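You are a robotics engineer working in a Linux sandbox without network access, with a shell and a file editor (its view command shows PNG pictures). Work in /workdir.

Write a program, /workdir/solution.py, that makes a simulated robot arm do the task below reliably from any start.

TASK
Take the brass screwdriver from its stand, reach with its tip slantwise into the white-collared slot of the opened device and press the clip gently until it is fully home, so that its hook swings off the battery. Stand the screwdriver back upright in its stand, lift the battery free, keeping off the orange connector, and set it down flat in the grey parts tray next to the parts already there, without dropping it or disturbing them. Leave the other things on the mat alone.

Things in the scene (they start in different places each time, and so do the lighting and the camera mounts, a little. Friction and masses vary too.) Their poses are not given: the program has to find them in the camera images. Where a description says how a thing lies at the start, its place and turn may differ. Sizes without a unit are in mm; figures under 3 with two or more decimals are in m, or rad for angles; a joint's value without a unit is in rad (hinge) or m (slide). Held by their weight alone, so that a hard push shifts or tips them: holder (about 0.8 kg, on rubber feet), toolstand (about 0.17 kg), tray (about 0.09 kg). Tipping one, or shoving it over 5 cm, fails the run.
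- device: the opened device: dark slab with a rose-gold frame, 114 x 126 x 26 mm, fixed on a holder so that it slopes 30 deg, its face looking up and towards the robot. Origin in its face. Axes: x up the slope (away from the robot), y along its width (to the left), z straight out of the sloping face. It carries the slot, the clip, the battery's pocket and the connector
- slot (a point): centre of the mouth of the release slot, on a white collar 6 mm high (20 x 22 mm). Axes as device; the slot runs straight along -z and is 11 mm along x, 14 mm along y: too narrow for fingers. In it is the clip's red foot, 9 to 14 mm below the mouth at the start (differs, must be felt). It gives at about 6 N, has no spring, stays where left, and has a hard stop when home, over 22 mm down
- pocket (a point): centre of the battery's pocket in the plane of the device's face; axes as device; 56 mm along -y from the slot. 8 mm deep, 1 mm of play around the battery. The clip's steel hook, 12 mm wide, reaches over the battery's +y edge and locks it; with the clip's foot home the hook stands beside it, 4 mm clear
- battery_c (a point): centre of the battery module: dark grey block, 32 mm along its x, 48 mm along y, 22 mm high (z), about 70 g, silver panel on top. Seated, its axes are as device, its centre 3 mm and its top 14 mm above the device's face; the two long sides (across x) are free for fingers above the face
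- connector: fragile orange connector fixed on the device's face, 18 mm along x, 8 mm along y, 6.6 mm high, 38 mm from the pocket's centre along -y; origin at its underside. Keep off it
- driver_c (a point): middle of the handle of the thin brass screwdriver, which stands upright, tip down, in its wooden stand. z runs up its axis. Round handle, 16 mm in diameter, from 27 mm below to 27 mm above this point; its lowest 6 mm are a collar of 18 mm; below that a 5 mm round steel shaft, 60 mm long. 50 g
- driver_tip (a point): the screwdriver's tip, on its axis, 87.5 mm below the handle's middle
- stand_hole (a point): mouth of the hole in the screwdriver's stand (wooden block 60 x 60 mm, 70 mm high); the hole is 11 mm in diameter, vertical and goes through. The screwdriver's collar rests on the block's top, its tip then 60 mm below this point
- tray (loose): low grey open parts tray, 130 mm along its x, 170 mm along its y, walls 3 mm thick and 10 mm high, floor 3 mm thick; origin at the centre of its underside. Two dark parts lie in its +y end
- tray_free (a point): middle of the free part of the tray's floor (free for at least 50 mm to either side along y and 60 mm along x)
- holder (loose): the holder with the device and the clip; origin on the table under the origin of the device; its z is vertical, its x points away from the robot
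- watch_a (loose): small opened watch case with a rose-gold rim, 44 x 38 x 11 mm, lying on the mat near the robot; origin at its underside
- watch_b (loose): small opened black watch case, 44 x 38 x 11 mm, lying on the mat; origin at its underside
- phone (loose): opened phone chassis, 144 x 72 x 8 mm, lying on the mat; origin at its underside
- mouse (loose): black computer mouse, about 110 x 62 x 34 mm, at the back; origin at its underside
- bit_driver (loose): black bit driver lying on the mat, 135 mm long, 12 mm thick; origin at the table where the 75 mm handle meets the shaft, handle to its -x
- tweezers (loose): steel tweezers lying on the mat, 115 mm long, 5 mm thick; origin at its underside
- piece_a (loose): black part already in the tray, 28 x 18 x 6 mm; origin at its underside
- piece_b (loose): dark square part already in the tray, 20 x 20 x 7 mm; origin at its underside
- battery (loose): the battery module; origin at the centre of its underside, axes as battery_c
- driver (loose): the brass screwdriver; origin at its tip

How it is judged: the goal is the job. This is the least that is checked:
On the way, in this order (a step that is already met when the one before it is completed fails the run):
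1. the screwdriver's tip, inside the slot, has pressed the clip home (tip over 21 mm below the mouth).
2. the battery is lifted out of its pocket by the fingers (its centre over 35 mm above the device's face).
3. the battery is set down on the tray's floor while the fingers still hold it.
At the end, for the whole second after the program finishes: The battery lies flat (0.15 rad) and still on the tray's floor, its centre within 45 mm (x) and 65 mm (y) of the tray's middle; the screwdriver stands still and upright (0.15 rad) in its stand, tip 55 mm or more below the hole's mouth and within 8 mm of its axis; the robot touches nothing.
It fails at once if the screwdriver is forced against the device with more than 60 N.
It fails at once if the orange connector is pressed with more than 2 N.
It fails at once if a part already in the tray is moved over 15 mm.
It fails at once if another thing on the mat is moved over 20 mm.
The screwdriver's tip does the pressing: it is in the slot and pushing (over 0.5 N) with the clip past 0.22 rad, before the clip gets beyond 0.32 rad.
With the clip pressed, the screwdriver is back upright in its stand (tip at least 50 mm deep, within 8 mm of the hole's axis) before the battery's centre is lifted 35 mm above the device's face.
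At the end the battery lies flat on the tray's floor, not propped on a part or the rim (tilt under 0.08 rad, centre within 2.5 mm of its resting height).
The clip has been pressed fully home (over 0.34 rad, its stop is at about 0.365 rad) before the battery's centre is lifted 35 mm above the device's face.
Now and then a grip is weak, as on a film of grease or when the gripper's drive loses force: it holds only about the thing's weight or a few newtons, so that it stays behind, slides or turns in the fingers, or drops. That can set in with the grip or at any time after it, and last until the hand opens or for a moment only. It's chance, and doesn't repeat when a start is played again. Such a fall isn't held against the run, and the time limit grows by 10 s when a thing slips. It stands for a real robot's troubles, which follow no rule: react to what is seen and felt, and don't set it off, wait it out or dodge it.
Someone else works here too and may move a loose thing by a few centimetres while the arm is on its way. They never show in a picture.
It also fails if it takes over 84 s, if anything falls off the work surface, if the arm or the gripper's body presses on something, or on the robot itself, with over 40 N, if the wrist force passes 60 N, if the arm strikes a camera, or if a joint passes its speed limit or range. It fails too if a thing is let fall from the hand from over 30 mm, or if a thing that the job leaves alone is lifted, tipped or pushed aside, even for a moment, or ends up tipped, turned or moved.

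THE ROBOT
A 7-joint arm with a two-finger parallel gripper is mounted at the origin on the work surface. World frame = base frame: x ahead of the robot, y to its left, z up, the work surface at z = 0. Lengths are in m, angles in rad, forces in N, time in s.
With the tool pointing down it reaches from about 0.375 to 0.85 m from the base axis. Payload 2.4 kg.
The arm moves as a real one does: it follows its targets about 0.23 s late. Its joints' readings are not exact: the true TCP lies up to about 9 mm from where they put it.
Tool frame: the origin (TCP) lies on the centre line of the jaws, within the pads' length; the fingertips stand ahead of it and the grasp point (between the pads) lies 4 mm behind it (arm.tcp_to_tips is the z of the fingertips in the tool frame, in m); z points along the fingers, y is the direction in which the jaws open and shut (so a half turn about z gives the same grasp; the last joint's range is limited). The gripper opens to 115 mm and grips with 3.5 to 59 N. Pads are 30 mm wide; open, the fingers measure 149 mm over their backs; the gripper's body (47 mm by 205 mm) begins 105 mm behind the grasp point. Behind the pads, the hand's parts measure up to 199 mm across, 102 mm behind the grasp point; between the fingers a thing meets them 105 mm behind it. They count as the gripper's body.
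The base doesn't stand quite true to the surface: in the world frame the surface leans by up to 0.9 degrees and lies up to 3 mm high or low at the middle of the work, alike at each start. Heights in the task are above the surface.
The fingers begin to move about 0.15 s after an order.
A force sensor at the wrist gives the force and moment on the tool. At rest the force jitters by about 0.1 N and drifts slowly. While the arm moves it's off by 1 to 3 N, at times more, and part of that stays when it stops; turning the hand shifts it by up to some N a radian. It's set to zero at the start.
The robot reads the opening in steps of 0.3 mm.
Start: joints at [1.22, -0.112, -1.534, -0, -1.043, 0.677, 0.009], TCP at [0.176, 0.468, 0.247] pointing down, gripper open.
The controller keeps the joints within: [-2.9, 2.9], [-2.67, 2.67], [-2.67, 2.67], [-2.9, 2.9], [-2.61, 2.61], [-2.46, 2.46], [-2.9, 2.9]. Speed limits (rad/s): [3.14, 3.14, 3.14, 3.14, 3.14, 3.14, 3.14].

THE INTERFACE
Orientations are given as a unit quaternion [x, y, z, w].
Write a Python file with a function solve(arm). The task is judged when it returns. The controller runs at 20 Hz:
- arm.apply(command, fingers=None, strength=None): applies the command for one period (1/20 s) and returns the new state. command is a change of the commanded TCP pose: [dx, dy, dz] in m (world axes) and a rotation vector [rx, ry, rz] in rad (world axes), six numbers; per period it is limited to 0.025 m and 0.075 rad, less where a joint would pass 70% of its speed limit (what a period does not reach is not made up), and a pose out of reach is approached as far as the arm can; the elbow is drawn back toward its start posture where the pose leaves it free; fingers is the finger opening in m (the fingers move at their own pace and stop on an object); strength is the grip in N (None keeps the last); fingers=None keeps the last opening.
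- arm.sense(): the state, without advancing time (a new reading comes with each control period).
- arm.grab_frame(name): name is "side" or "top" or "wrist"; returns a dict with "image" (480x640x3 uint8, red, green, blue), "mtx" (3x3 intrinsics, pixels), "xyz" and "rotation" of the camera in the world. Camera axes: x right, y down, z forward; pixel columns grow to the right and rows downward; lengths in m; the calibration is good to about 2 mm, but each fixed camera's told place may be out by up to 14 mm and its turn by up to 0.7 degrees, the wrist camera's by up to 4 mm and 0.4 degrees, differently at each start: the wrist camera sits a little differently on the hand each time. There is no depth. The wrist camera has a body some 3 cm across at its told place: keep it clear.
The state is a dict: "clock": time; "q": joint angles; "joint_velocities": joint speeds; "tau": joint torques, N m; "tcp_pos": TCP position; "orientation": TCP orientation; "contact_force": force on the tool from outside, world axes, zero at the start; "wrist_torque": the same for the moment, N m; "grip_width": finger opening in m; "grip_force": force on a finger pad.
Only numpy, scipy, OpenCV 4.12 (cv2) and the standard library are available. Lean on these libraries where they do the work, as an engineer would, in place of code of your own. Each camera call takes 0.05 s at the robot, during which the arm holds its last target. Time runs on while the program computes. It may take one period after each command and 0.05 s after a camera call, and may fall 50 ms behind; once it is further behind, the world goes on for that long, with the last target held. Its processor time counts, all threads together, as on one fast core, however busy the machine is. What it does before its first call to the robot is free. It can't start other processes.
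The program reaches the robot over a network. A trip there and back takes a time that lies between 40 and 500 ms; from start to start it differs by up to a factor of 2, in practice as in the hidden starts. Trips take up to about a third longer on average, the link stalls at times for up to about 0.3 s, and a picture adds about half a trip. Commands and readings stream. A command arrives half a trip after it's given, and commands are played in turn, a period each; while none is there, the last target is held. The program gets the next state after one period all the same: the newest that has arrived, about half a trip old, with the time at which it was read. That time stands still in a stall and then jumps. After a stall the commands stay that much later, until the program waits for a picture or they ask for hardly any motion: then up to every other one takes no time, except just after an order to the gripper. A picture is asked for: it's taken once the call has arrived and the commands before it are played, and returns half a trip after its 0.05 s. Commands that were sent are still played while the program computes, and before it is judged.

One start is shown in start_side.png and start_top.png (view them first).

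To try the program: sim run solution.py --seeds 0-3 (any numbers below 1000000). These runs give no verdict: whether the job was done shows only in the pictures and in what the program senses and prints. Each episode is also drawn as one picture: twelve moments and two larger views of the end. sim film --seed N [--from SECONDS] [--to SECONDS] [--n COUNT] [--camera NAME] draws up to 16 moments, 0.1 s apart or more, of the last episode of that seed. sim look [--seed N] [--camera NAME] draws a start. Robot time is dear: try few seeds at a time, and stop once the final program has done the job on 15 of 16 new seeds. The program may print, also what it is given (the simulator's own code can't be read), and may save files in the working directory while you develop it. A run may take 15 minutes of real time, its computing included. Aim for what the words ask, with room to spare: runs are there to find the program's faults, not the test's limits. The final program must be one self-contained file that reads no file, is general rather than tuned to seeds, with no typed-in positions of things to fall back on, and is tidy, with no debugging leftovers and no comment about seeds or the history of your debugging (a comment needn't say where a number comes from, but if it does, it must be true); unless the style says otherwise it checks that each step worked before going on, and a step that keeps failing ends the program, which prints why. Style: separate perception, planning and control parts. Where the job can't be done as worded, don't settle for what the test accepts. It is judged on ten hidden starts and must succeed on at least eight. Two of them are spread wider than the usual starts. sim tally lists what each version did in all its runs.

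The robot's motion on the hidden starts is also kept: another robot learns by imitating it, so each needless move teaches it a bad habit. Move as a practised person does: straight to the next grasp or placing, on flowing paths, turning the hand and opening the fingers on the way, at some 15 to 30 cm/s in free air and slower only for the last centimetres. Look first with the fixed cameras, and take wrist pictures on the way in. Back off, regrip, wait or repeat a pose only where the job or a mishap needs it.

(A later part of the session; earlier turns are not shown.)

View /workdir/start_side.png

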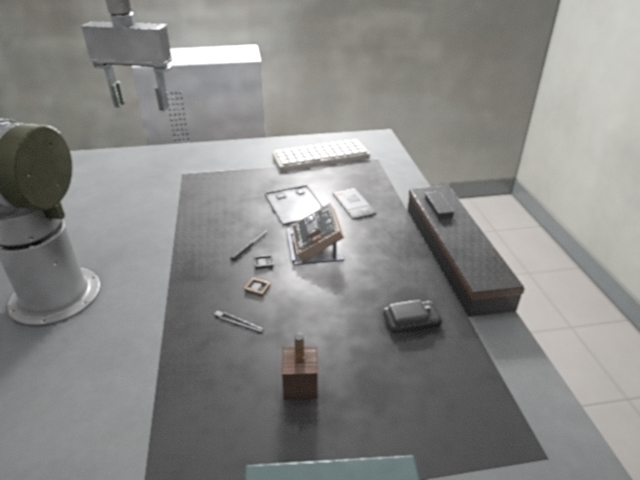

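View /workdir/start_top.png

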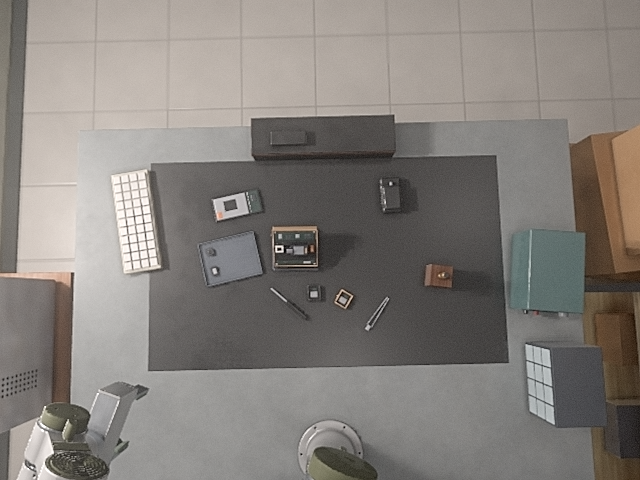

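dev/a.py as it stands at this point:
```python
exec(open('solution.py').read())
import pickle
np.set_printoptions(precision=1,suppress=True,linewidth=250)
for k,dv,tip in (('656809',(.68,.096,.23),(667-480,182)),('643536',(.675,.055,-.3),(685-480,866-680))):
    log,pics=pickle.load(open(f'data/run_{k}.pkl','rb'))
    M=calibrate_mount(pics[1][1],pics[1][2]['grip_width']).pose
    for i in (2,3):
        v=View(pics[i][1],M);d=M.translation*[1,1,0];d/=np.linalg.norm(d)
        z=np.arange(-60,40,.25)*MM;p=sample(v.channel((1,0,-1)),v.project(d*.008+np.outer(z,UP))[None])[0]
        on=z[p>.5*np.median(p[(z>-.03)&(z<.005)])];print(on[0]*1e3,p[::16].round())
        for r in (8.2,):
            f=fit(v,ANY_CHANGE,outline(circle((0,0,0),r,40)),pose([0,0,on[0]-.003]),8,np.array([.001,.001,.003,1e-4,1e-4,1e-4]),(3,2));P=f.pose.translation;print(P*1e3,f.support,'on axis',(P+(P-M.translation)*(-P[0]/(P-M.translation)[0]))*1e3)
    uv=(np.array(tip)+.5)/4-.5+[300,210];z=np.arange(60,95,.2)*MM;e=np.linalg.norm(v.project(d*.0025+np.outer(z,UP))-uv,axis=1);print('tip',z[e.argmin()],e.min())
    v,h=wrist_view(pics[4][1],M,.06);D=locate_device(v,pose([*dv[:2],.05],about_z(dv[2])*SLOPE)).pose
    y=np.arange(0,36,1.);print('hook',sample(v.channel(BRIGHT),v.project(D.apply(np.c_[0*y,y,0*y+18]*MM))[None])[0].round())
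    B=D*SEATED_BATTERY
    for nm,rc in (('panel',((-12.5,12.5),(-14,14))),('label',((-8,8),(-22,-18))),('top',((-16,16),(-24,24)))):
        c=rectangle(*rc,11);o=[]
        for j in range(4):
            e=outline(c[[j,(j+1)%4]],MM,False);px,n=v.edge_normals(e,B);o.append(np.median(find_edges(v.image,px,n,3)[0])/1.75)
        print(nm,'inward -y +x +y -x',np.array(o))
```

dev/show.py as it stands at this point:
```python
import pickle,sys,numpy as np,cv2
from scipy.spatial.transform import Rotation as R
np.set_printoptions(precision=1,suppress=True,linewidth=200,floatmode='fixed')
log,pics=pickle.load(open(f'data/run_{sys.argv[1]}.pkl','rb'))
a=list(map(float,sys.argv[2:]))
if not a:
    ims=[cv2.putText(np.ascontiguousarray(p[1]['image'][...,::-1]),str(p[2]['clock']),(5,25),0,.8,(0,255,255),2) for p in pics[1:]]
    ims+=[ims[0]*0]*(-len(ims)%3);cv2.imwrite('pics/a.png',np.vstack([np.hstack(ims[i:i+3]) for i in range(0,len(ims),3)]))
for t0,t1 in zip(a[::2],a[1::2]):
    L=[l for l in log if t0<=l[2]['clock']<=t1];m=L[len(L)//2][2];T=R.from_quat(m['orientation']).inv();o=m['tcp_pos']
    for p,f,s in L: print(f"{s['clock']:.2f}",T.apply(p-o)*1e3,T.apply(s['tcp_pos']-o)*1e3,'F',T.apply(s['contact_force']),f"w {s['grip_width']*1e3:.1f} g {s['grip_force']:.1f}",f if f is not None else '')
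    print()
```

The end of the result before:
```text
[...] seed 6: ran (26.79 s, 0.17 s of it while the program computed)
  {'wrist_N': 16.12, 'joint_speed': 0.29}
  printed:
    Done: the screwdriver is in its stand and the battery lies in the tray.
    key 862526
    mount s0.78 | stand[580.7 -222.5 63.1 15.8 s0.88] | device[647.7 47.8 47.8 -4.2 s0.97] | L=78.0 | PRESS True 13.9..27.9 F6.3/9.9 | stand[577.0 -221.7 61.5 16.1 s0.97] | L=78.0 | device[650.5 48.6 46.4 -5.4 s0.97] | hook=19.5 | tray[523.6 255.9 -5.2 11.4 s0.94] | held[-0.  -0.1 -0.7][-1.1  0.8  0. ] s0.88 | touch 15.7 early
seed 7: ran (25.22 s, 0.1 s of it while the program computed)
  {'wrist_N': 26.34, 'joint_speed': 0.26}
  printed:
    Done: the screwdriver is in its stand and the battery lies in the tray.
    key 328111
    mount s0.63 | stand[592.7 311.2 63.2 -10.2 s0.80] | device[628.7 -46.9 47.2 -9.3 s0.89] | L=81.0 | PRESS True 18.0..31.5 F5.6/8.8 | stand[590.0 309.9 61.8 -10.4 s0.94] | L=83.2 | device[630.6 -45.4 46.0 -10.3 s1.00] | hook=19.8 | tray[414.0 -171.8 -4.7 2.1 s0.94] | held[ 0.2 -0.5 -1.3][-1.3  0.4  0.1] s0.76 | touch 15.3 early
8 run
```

```bash
cd /workdir; cat > dev/peaks.py <<'E'
import pickle,sys,numpy as np
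for k in sys.argv[1:]:
    log,pics=pickle.load(open(f'data/run_{k}.pkl','rb'))
    F=np.array([np.linalg.norm(l[2]['contact_force']) for l in log]);t=np.array([l[2]['clock'] for l in log])
    print(k,'pics',[round(p[2]['clock'],1) for p in pics],'peaks',[f'{t[i]:.1f}s:{F[i]:.0f}N' for i in range(len(F)) if F[i]>4.5 and i==max(0,i-12)+F[max(0,i-12):i+12].argmax()])
E
python3 dev/peaks.py 643536 114529 539370 787427 862526 328111;  python3 dev/show.py 114529 4.7 6.4 10.6 11.8 15.2 16.3
cat > dev/a.py <<'E'
exec(open('solution.py').read())
import pickle,glob
np.set_printoptions(precision=0,suppress=True,linewidth=250)
ims=[]
for k,i in (('62986',2),('62986',3),('328111',2),('328111',3)):
    log,pics=pickle.load(open(f'data/run_{k}.pkl','rb'))
    M=calibrate_mount(pics[1][1],pics[1][2]['grip_width']).pose
    v=View(pics[i][1],M);d=M.translation*[1,1,0];d/=np.linalg.norm(d);z=np.arange(-75,30,3)*MM
    c=v.colour_at(np.eye(3),(d*.008+np.outer(z,UP))[None])[0];print(c[:,0]-c[:,1]);print(c[:,1]-c[:,2])
    ims.append(cv2.resize(pics[i][1]['image'][220:460,300:420,::-1],None,fx=4,fy=4,interpolation=cv2.INTER_CUBIC))
cv2.imwrite('pics/a.png',np.hstack(ims))
for fn in glob.glob('data/run*'):
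    log,pics=pickle.load(open(fn,'rb'));st,_,_=survey(View(pics[0][1]))
    M=calibrate_mount(pics[1][1],pics[1][2]['grip_width']).pose;v,h=wrist_view(pics[1][1],M,.08);S=locate_stand(v,st,.06).pose
    c=v.colour_at(np.eye(3),S.apply(np.outer(np.arange(10,66,4)*MM,UP))[None])[0];w=v.colour_at(np.eye(3),S.apply([[.02,.02,0],[-.02,.02,0]])[None])[0];print(c[:,0]-c[:,1],c[:,1]-c[:,2],-np.diff(w).ravel())
E
python3 dev/a.py
```

View /workdir/pics/a.png

```text
643536 pics [0.2, 4.2, 9.3, 15.8, 21.4, 25.4, 28.1] peaks ['6.6s:5N', '11.6s:6N', '12.8s:11N', '26.9s:20N']
114529 pics [0.2, 4.0, 8.3, 14.6, 19.4, 22.9, 25.5] peaks ['12.2s:29N', '24.4s:22N']
539370 pics [0.2, 2.2, 6.2, 11.9, 16.6, 21.0, 23.3] peaks ['9.9s:15N', '22.4s:16N']
787427 pics [0.4, 4.2, 9.0, 15.7, 20.8, 24.8, 27.3] peaks ['6.5s:5N', '11.7s:6N', '12.8s:21N', '26.3s:25N']
862526 pics [0.2, 4.0, 8.3, 14.1, 19.1, 23.0, 25.4] peaks ['11.8s:13N', '20.8s:5N', '24.4s:17N']
328111 pics [0.2, 2.6, 6.8, 12.6, 17.6, 21.3, 23.9] peaks ['10.2s:14N', '16.0s:5N', '22.8s:27N']
4.72 [-0.3  0.2 -3.9] [ -1.5  -1.6 -44.0] F [ 0.7 -0.7 -0.8] w 32.8 g 0.0 
4.77 [-0.3  0.2 -1.0] [ -0.8  -1.4 -39.8] F [-0.4 -0.3 -0.1] w 32.2 g 0.0 
4.80 [-0.3  0.2 -0.0] [ -0.2  -1.8 -36.9] F [-0.5 -0.5 -0.2] w 32.2 g 0.0 
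4.87 [-0.3  0.2 -0.0] [  0.4  -2.3 -29.5] F [ 0.3 -0.8 -0.5] w 32.0 g 0.0 
4.91 [-0.3  0.2 -0.0] [  0.3  -1.6 -24.0] F [ 1.1 -0.2  0.6] w 32.0 g 0.0 
4.97 [-0.3  0.2 -0.0] [ -0.2  -0.4 -16.4] F [1.0 1.1 0.7] w 32.0 g 0.0 
5.02 [-0.3  0.2 -0.0] [ -0.5   0.4 -10.9] F [0.2 0.6 1.6] w 32.0 g 0.0 
5.05 [-0.3  0.2 -0.0] [-0.6  0.7 -8.0] F [0.3 0.8 1.3] w 32.0 g 0.0 
5.11 [-0.3  0.2 -0.0] [-0.6  0.8 -4.6] F [ 0.9 -0.5  1.5] w 32.0 g 0.0 
5.17 [-0.3  0.2 -0.0] [-0.4  0.4 -2.8] F [0.6 0.0 0.5] w 32.0 g 0.0 
5.22 [-0.3  0.2 -0.0] [-0.1  0.0 -2.0] F [ 0.5 -0.1  0.4] w 32.0 g 0.0 0.0
5.25 [-0.3  0.2 -0.0] [-0.0 -0.2 -1.7] F [ 0.2 -0.2 -0.2] w 32.0 g 0.0 
5.32 [-0.3  0.2 -0.0] [ 0.0 -0.3 -1.1] F [ 0.1 -0.1  0.2] w 32.0 g 0.0 
5.37 [-0.3  0.2 -0.0] [ 0.0 -0.2 -0.8] F [ 0.0  0.3 -0.0] w 32.0 g 0.0 
5.41 [-0.3  0.2 -0.0] [ 0.0 -0.2 -0.6] F [-0.1  0.5 -0.3] w 32.0 g 0.0 
5.46 [-0.3  0.2 -0.0] [ 0.0 -0.1 -0.3] F [ 0.2  0.3 -0.2] w 31.7 g 0.0 
5.51 [-0.3  0.2 -0.0] [ 0.0 -0.0 -0.2] F [ 0.3  0.6 -0.3] w 28.6 g 0.0 
5.57 [-0.3  0.2 -0.0] [0.0 0.0 0.0] F [ 0.1  0.4 -0.3] w 22.4 g 0.0 
5.62 [-0.3  0.2 -0.0] [ 0.0 -0.1  0.1] F [ 0.1  0.0 -0.5] w 16.6 g 0.1 
5.67 [-0.3  0.2 -0.0] [ 0.1 -0.1 -0.0] F [ 0.3 -0.1  0.1] w 15.1 g 44.9 
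5.72 [-0.3  0.2 -1.0] [ 0.1 -0.1  0.0] F [ 0.3 -0.0 -1.4] w 15.1 g 44.9 
5.76 [-0.3  0.2 -4.0] [ 0.1 -0.1  0.0] F [ 0.2 -0.1 -1.4] w 15.1 g 44.9 
5.82 [-0.3  0.2 -9.0] [ 0.1 -0.1  0.0] F [ 0.2  0.0 -1.8] w 15.1 g 44.9 
5.87 [ -0.3   0.2 -15.9] [ 0.1 -0.1  0.1] F [ 0.3  0.1 -2.0] w 15.1 g 44.9 
5.92 [ -0.3   0.2 -24.8] [ 0.1 -0.1  0.1] F [ 0.2  0.1 -1.9] w 15.1 g 44.9 
5.97 [ -0.3   0.2 -35.7] [ 0.1 -0.1  0.1] F [ 0.3  0.1 -2.0] w 15.1 g 44.9 
6.02 [ -0.3   0.2 -48.6] [ 0.1 -0.1  0.1] F [ 0.2  0.1 -1.9] w 15.1 g 44.9 
6.06 [ -0.3   0.2 -62.5] [ 0.1 -0.1  0.0] F [ 0.6 -0.4 -1.5] w 15.1 g 44.9 
6.11 [ -0.3   0.2 -76.5] [-0.8  1.7 -0.6] F [ 0.4 -0.6  1.9] w 15.1 g 44.9 
6.16 [ -0.3   0.2 -90.4] [-2.1  4.3 -4.2] F [-0.7  0.5  2.9] w 15.1 g 44.9 
6.22 [  -0.4    0.2 -103.1] [ -2.0   4.2 -13.5] F [-0.1  0.3  2.3] w 15.1 g 44.9 
6.27 [  -2.4    0.6 -113.5] [ -1.1   2.2 -24.5] F [ 2.8 -0.7  1.7] w 15.1 g 44.9 
6.32 [  -6.3    1.3 -121.3] [ -0.2   0.6 -37.1] F [-0.1 -0.0  0.6] w 15.1 g 44.9 
6.37 [ -12.1    2.4 -126.7] [  0.2  -0.4 -50.3] F [-2.2  0.5  0.9] w 15.1 g 44.9 
6.40 [ -20.1    4.0 -130.1] [  0.4  -0.7 -59.1] F [0.9 0.6 1.3] w 15.1 g 44.9 

10.62 [ 0.6  0.4 -2.0] [ 0.3 -0.4 -7.9] F [ 0.2  0.9 -5.1] w 15.1 g 44.9 
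10.67 [ 0.6  0.4 -1.4] [ 0.2 -0.3 -7.1] F [-0.3  0.8 -4.9] w 15.1 g 44.9 
10.72 [ 0.6  0.4 -0.8] [ 0.1 -0.2 -6.4] F [-0.8  0.5 -5.3] w 15.1 g 44.9 
10.77 [ 0.6  0.4 -0.2] [ 0.0 -0.2 -5.7] F [-0.3  0.5 -5.1] w 15.1 g 44.9 
10.82 [0.6 0.4 0.4] [ 0.0 -0.2 -5.0] F [ 0.0  0.4 -5.4] w 15.1 g 44.9 
10.87 [0.6 0.4 1.0] [-0.0 -0.1 -4.3] F [-0.1  0.6 -5.4] w 15.1 g 44.9 
10.92 [0.6 0.4 1.6] [-0.0 -0.1 -3.7] F [-0.3  0.3 -5.6] w 15.1 g 44.9 
10.97 [0.6 0.4 2.2] [-0.0 -0.1 -3.0] F [-0.7  0.5 -5.2] w 15.1 g 44.9 
11.01 [0.6 0.4 2.8] [-0.0 -0.1 -2.5] F [-0.3  0.1 -5.3] w 15.1 g 44.9 
11.06 [0.6 0.4 3.4] [-0.0 -0.1 -1.9] F [-0.6  0.3 -5.4] w 15.1 g 44.9 
11.12 [0.6 0.4 4.0] [-0.0 -0.0 -1.1] F [-1.1  0.6 -5.8] w 15.1 g 44.9 
11.17 [0.6 0.4 4.6] [-0.0 -0.0 -0.5] F [-1.4  0.4 -5.5] w 15.1 g 44.9 
11.21 [0.6 0.4 5.2] [0.0 0.0 0.0] F [-1.1 -0.1 -5.7] w 15.1 g 44.9 
11.27 [0.6 0.4 5.8] [0.0 0.0 0.7] F [-1.5  0.2 -5.5] w 15.1 g 44.9 
11.31 [0.6 0.4 6.4] [0.1 0.0 1.2] F [-1.3  0.1 -5.8] w 15.1 g 44.9 
11.37 [0.6 0.4 7.0] [0.1 0.1 1.9] F [-1.0  0.2 -5.4] w 15.1 g 44.9 
11.42 [0.6 0.4 7.6] [0.1 0.1 2.5] F [-1.7 -0.3 -5.6] w 15.1 g 44.9 
11.47 [0.6 0.4 8.2] [0.1 0.1 3.2] F [-1.5 -0.0 -5.4] w 15.1 g 44.9 
11.52 [0.6 0.4 8.8] [0.2 0.1 3.8] F [-1.5 -0.0 -4.9] w 15.1 g 44.9 
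11.57 [0.6 0.4 9.4] [0.2 0.1 4.4] F [-1.6  0.1 -5.0] w 15.1 g 44.9 
11.62 [ 0.6  0.4 10.0] [0.2 0.2 5.0] F [-2.1  0.1 -4.9] w 15.1 g 44.9 
11.67 [ 0.6  0.4 10.6] [0.3 0.2 5.6] F [-1.9 -0.0 -4.7] w 15.1 g 44.9 
11.72 [ 0.6  0.4 11.2] [0.3 0.2 6.2] F [-2.0 -0.5 -5.2] w 15.1 g 44.9 
11.75 [ 0.6  0.4 11.8] [0.3 0.2 6.6] F [-2.1 -0.7 -5.1] w 15.1 g 44.9 

15.20 [-0.2  0.2 -6.8] [  0.1  -0.2 -20.9] F [-1.0 -0.1  0.9] w 15.1 g 44.9 
15.25 [-0.2  0.2 -5.2] [  0.3  -0.6 -18.4] F [-0.1  0.6  0.8] w 15.1 g 44.9 
15.30 [-0.2  0.2 -3.4] [  0.2  -0.5 -15.9] F [-0.0  0.2  0.2] w 15.1 g 44.9 
15.34 [-0.2  0.2 -1.7] [  0.1  -0.3 -13.9] F [-0.4  0.0 -0.1] w 15.1 g 44.9 
15.40 [-0.2  0.2  0.0] [  0.0  -0.0 -11.6] F [ 0.2 -0.3 -0.0] w 15.1 g 44.9 
15.45 [-0.2  0.2  1.7] [ 0.0 -0.0 -9.9] F [ 0.3 -0.1 -0.2] w 15.1 g 44.9 
15.50 [-0.2  0.2  3.5] [ 0.1 -0.1 -8.4] F [-0.2  0.4 -0.0] w 15.1 g 44.9 
15.55 [-0.2  0.2  5.2] [ 0.1 -0.2 -6.9] F [-0.0  0.2 -0.1] w 15.1 g 44.9 
15.59 [-0.2  0.2  7.1] [ 0.1 -0.2 -5.6] F [0.2 0.1 0.0] w 15.1 g 44.9 
15.63 [-0.2  0.2 10.4] [ 0.1 -0.1 -4.1] F [0.2 0.1 0.3] w 15.1 g 44.9 
15.68 [-0.2  0.2 15.6] [ 0.0 -0.0 -2.3] F [-0.3 -0.4 -0.1] w 15.1 g 44.9 
15.75 [-0.2  0.2 21.5] [0.0 0.0 0.0] F [-0.2  0.2  0.0] w 15.1 g 44.9 
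15.79 [-0.2  0.2 27.5] [ 0.1 -0.2  1.4] F [-0.0  0.2 -0.2] w 15.1 g 44.9 
15.83 [-0.2  0.2 33.4] [ 0.1 -0.1  2.9] F [-0.2  0.2 -0.0] w 15.1 g 44.9 
15.90 [-0.2  0.2 39.3] [ 0.1 -0.2  5.6] F [-0.8 -0.3 -0.3] w 15.1 g 44.9 
15.95 [-0.2  0.2 44.6] [ 0.2 -0.4  8.5] F [ 0.1 -1.4 -0.7] w 15.1 g 44.9 
16.00 [-0.2  0.2 47.9] [ 0.3 -0.5 12.3] F [ 1.3 -0.3 -0.3] w 15.1 g 44.9 
16.05 [-0.2  0.2 49.8] [ 0.2 -0.4 17.0] F [ 0.3 -0.2 -0.2] w 15.1 g 44.9 
16.09 [-0.2  0.2 51.5] [ 0.1 -0.1 21.4] F [-1.2  0.6 -0.2] w 15.1 g 44.9 
16.15 [-0.2  0.2 53.3] [ 0.1 -0.1 27.8] F [1.1 0.2 1.1] w 15.1 g 44.9 
16.18 [-0.2  0.2 55.0] [ 0.0 -0.0 31.5] F [0.1 0.0 0.6] w 15.1 g 44.9 
16.24 [-0.2  0.2 55.8] [-0.0  0.1 37.5] F [ 1.0 -1.4  0.6] w 15.1 g 44.9 
16.30 [-0.2  0.2 55.8] [-0.3  0.6 42.5] F [-0.4 -0.9  0.2] w 15.1 g 44.9 

[32. 33. 32. 18.  1. -0.  0. -0. -0. -0. -0.  0.  0.  5. 18. 17. 18. 18. 18. 19. 16. 16. 16. 17. 20. 22. 24. 26. 28. 26. 24. 19. 12.  6.  5.]
[16. 16. 16. 10.  2.  2.  1.  2.  2.  2.  2.  2.  2. 12. 35. 30. 28. 28. 28. 28. 26. 26. 26. 27. 28. 29. 31. 33. 34. 34. 34. 27. 15.  6.  3.]
[-1.  0.  0. -1. -1.  0.  0. -0.  0.  0.  0.  0.  0.  4. 18. 19. 19. 20. 19. 19. 18. 17. 16. 16. 18. 20. 23. 26. 28. 27. 24. 21. 13.  7.  6.]
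[ 3.  2.  1.  1.  0.  2.  1.  2.  2.  2.  2.  2.  2. 10. 36. 30. 28. 28. 29. 29. 26. 25. 25. 25. 26. 27. 30. 32. 34. 35. 36. 28. 16.  6.  3.]
[-1. -1. -1.  3.  8. -1. -1. -1. -1. -1. -1. -2. -2. -2.  3. 12. 15. 17. 17. 15. 16. 13. 14. 14. 15. 19. 23. 28. 33. 35. 27. 14. 10.  3. -1.]
[ 1.  2.  2.  9. 13.  2.  2.  2.  2.  2.  2.  2.  2.  3. 12. 33. 32. 29. 29. 28. 28. 28. 27. 27. 28. 30. 34. 39. 46. 52. 50. 36. 22. 10.  4.]
[-1. -1. -1. -1. -1. -1. -1. -1. -1. -1. -1. -2. -2. -2.  2.  2. 17. 18. 19. 18. 17. 16. 16. 17. 18. 20. 23. 28. 32. 34. 25.  5. 19. 14.  9.]
[ 2.  2.  2.  2.  2.  2.  2.  1.  2.  2.  2.  2.  2.  3.  9. 14. 32. 30. 29. 29. 29. 28. 28. 27. 27. 28. 32. 37. 42. 46. 42. 28. 23. 14.  8.]
[34. 31. 30. 31. 30.  2.  8.  1. -1. -2. -1. -1. -2. -1.] [30. 30. 31. 33. 34. 19. 15.  5.  3.  3.  2.  2.  3.  2.] [32. 17. 33. 17.]
[38. 35. 32. 31. 33. 30. 16.  3.  0.  0.  0.  0.  0.  0.] [31. 32. 32. 32. 33. 32. 18.  5.  4.  4.  4.  3.  3.  4.] [30. 17. 29. 17.]
[31. 30. 28. 25. 24. 26. 26. 15.  4.  1.  1.  1.  1.  1.] [18. 18. 18. 17. 17. 18. 18. 12.  4.  2.  3.  3.  2.  2.] [23. 11. 24. 12.]
[31. 30. 28. 28. 27. 17.  8.  2.  1.  1.  2.  1.  1.  1.] [26. 27. 27. 27. 30. 26. 11.  4.  3.  3.  2.  2.  2.  3.] [29. 13. 28. 13.]
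[33. 32. 31. 30. 29. 21. 12.  3.  0.  0.  0.  0.  0.  0.] [30. 31. 31. 32. 33. 31. 18.  5.  2.  2.  2.  2.  2.  2.] [31. 15. 30. 16.]
[42. 42. 37. 35. 34. 34. 17. 10.  2.  1.  1.  0.  0.  0.] [39. 37. 36. 36. 36. 38. 37. 26.  7.  3.  2.  2.  3.  3.] [29. 15. 30. 14.]
[36. 32. 32. 30. 31. 10.  9.  3.  1.  1.  1.  1.  1.  1.] [28. 30. 31. 31. 30. 18. 15.  5.  3.  3.  3.  3.  3.  3.] [30. 17. 29. 17.]
[35. 35. 32. 31. 30. 31.  6.  7.  2.  1.  0.  0.  0.  0.] [38. 38. 37. 37. 38. 40. 26. 15.  4.  2.  2.  2.  3.  2.] [29. 16. 30. 16.]
```

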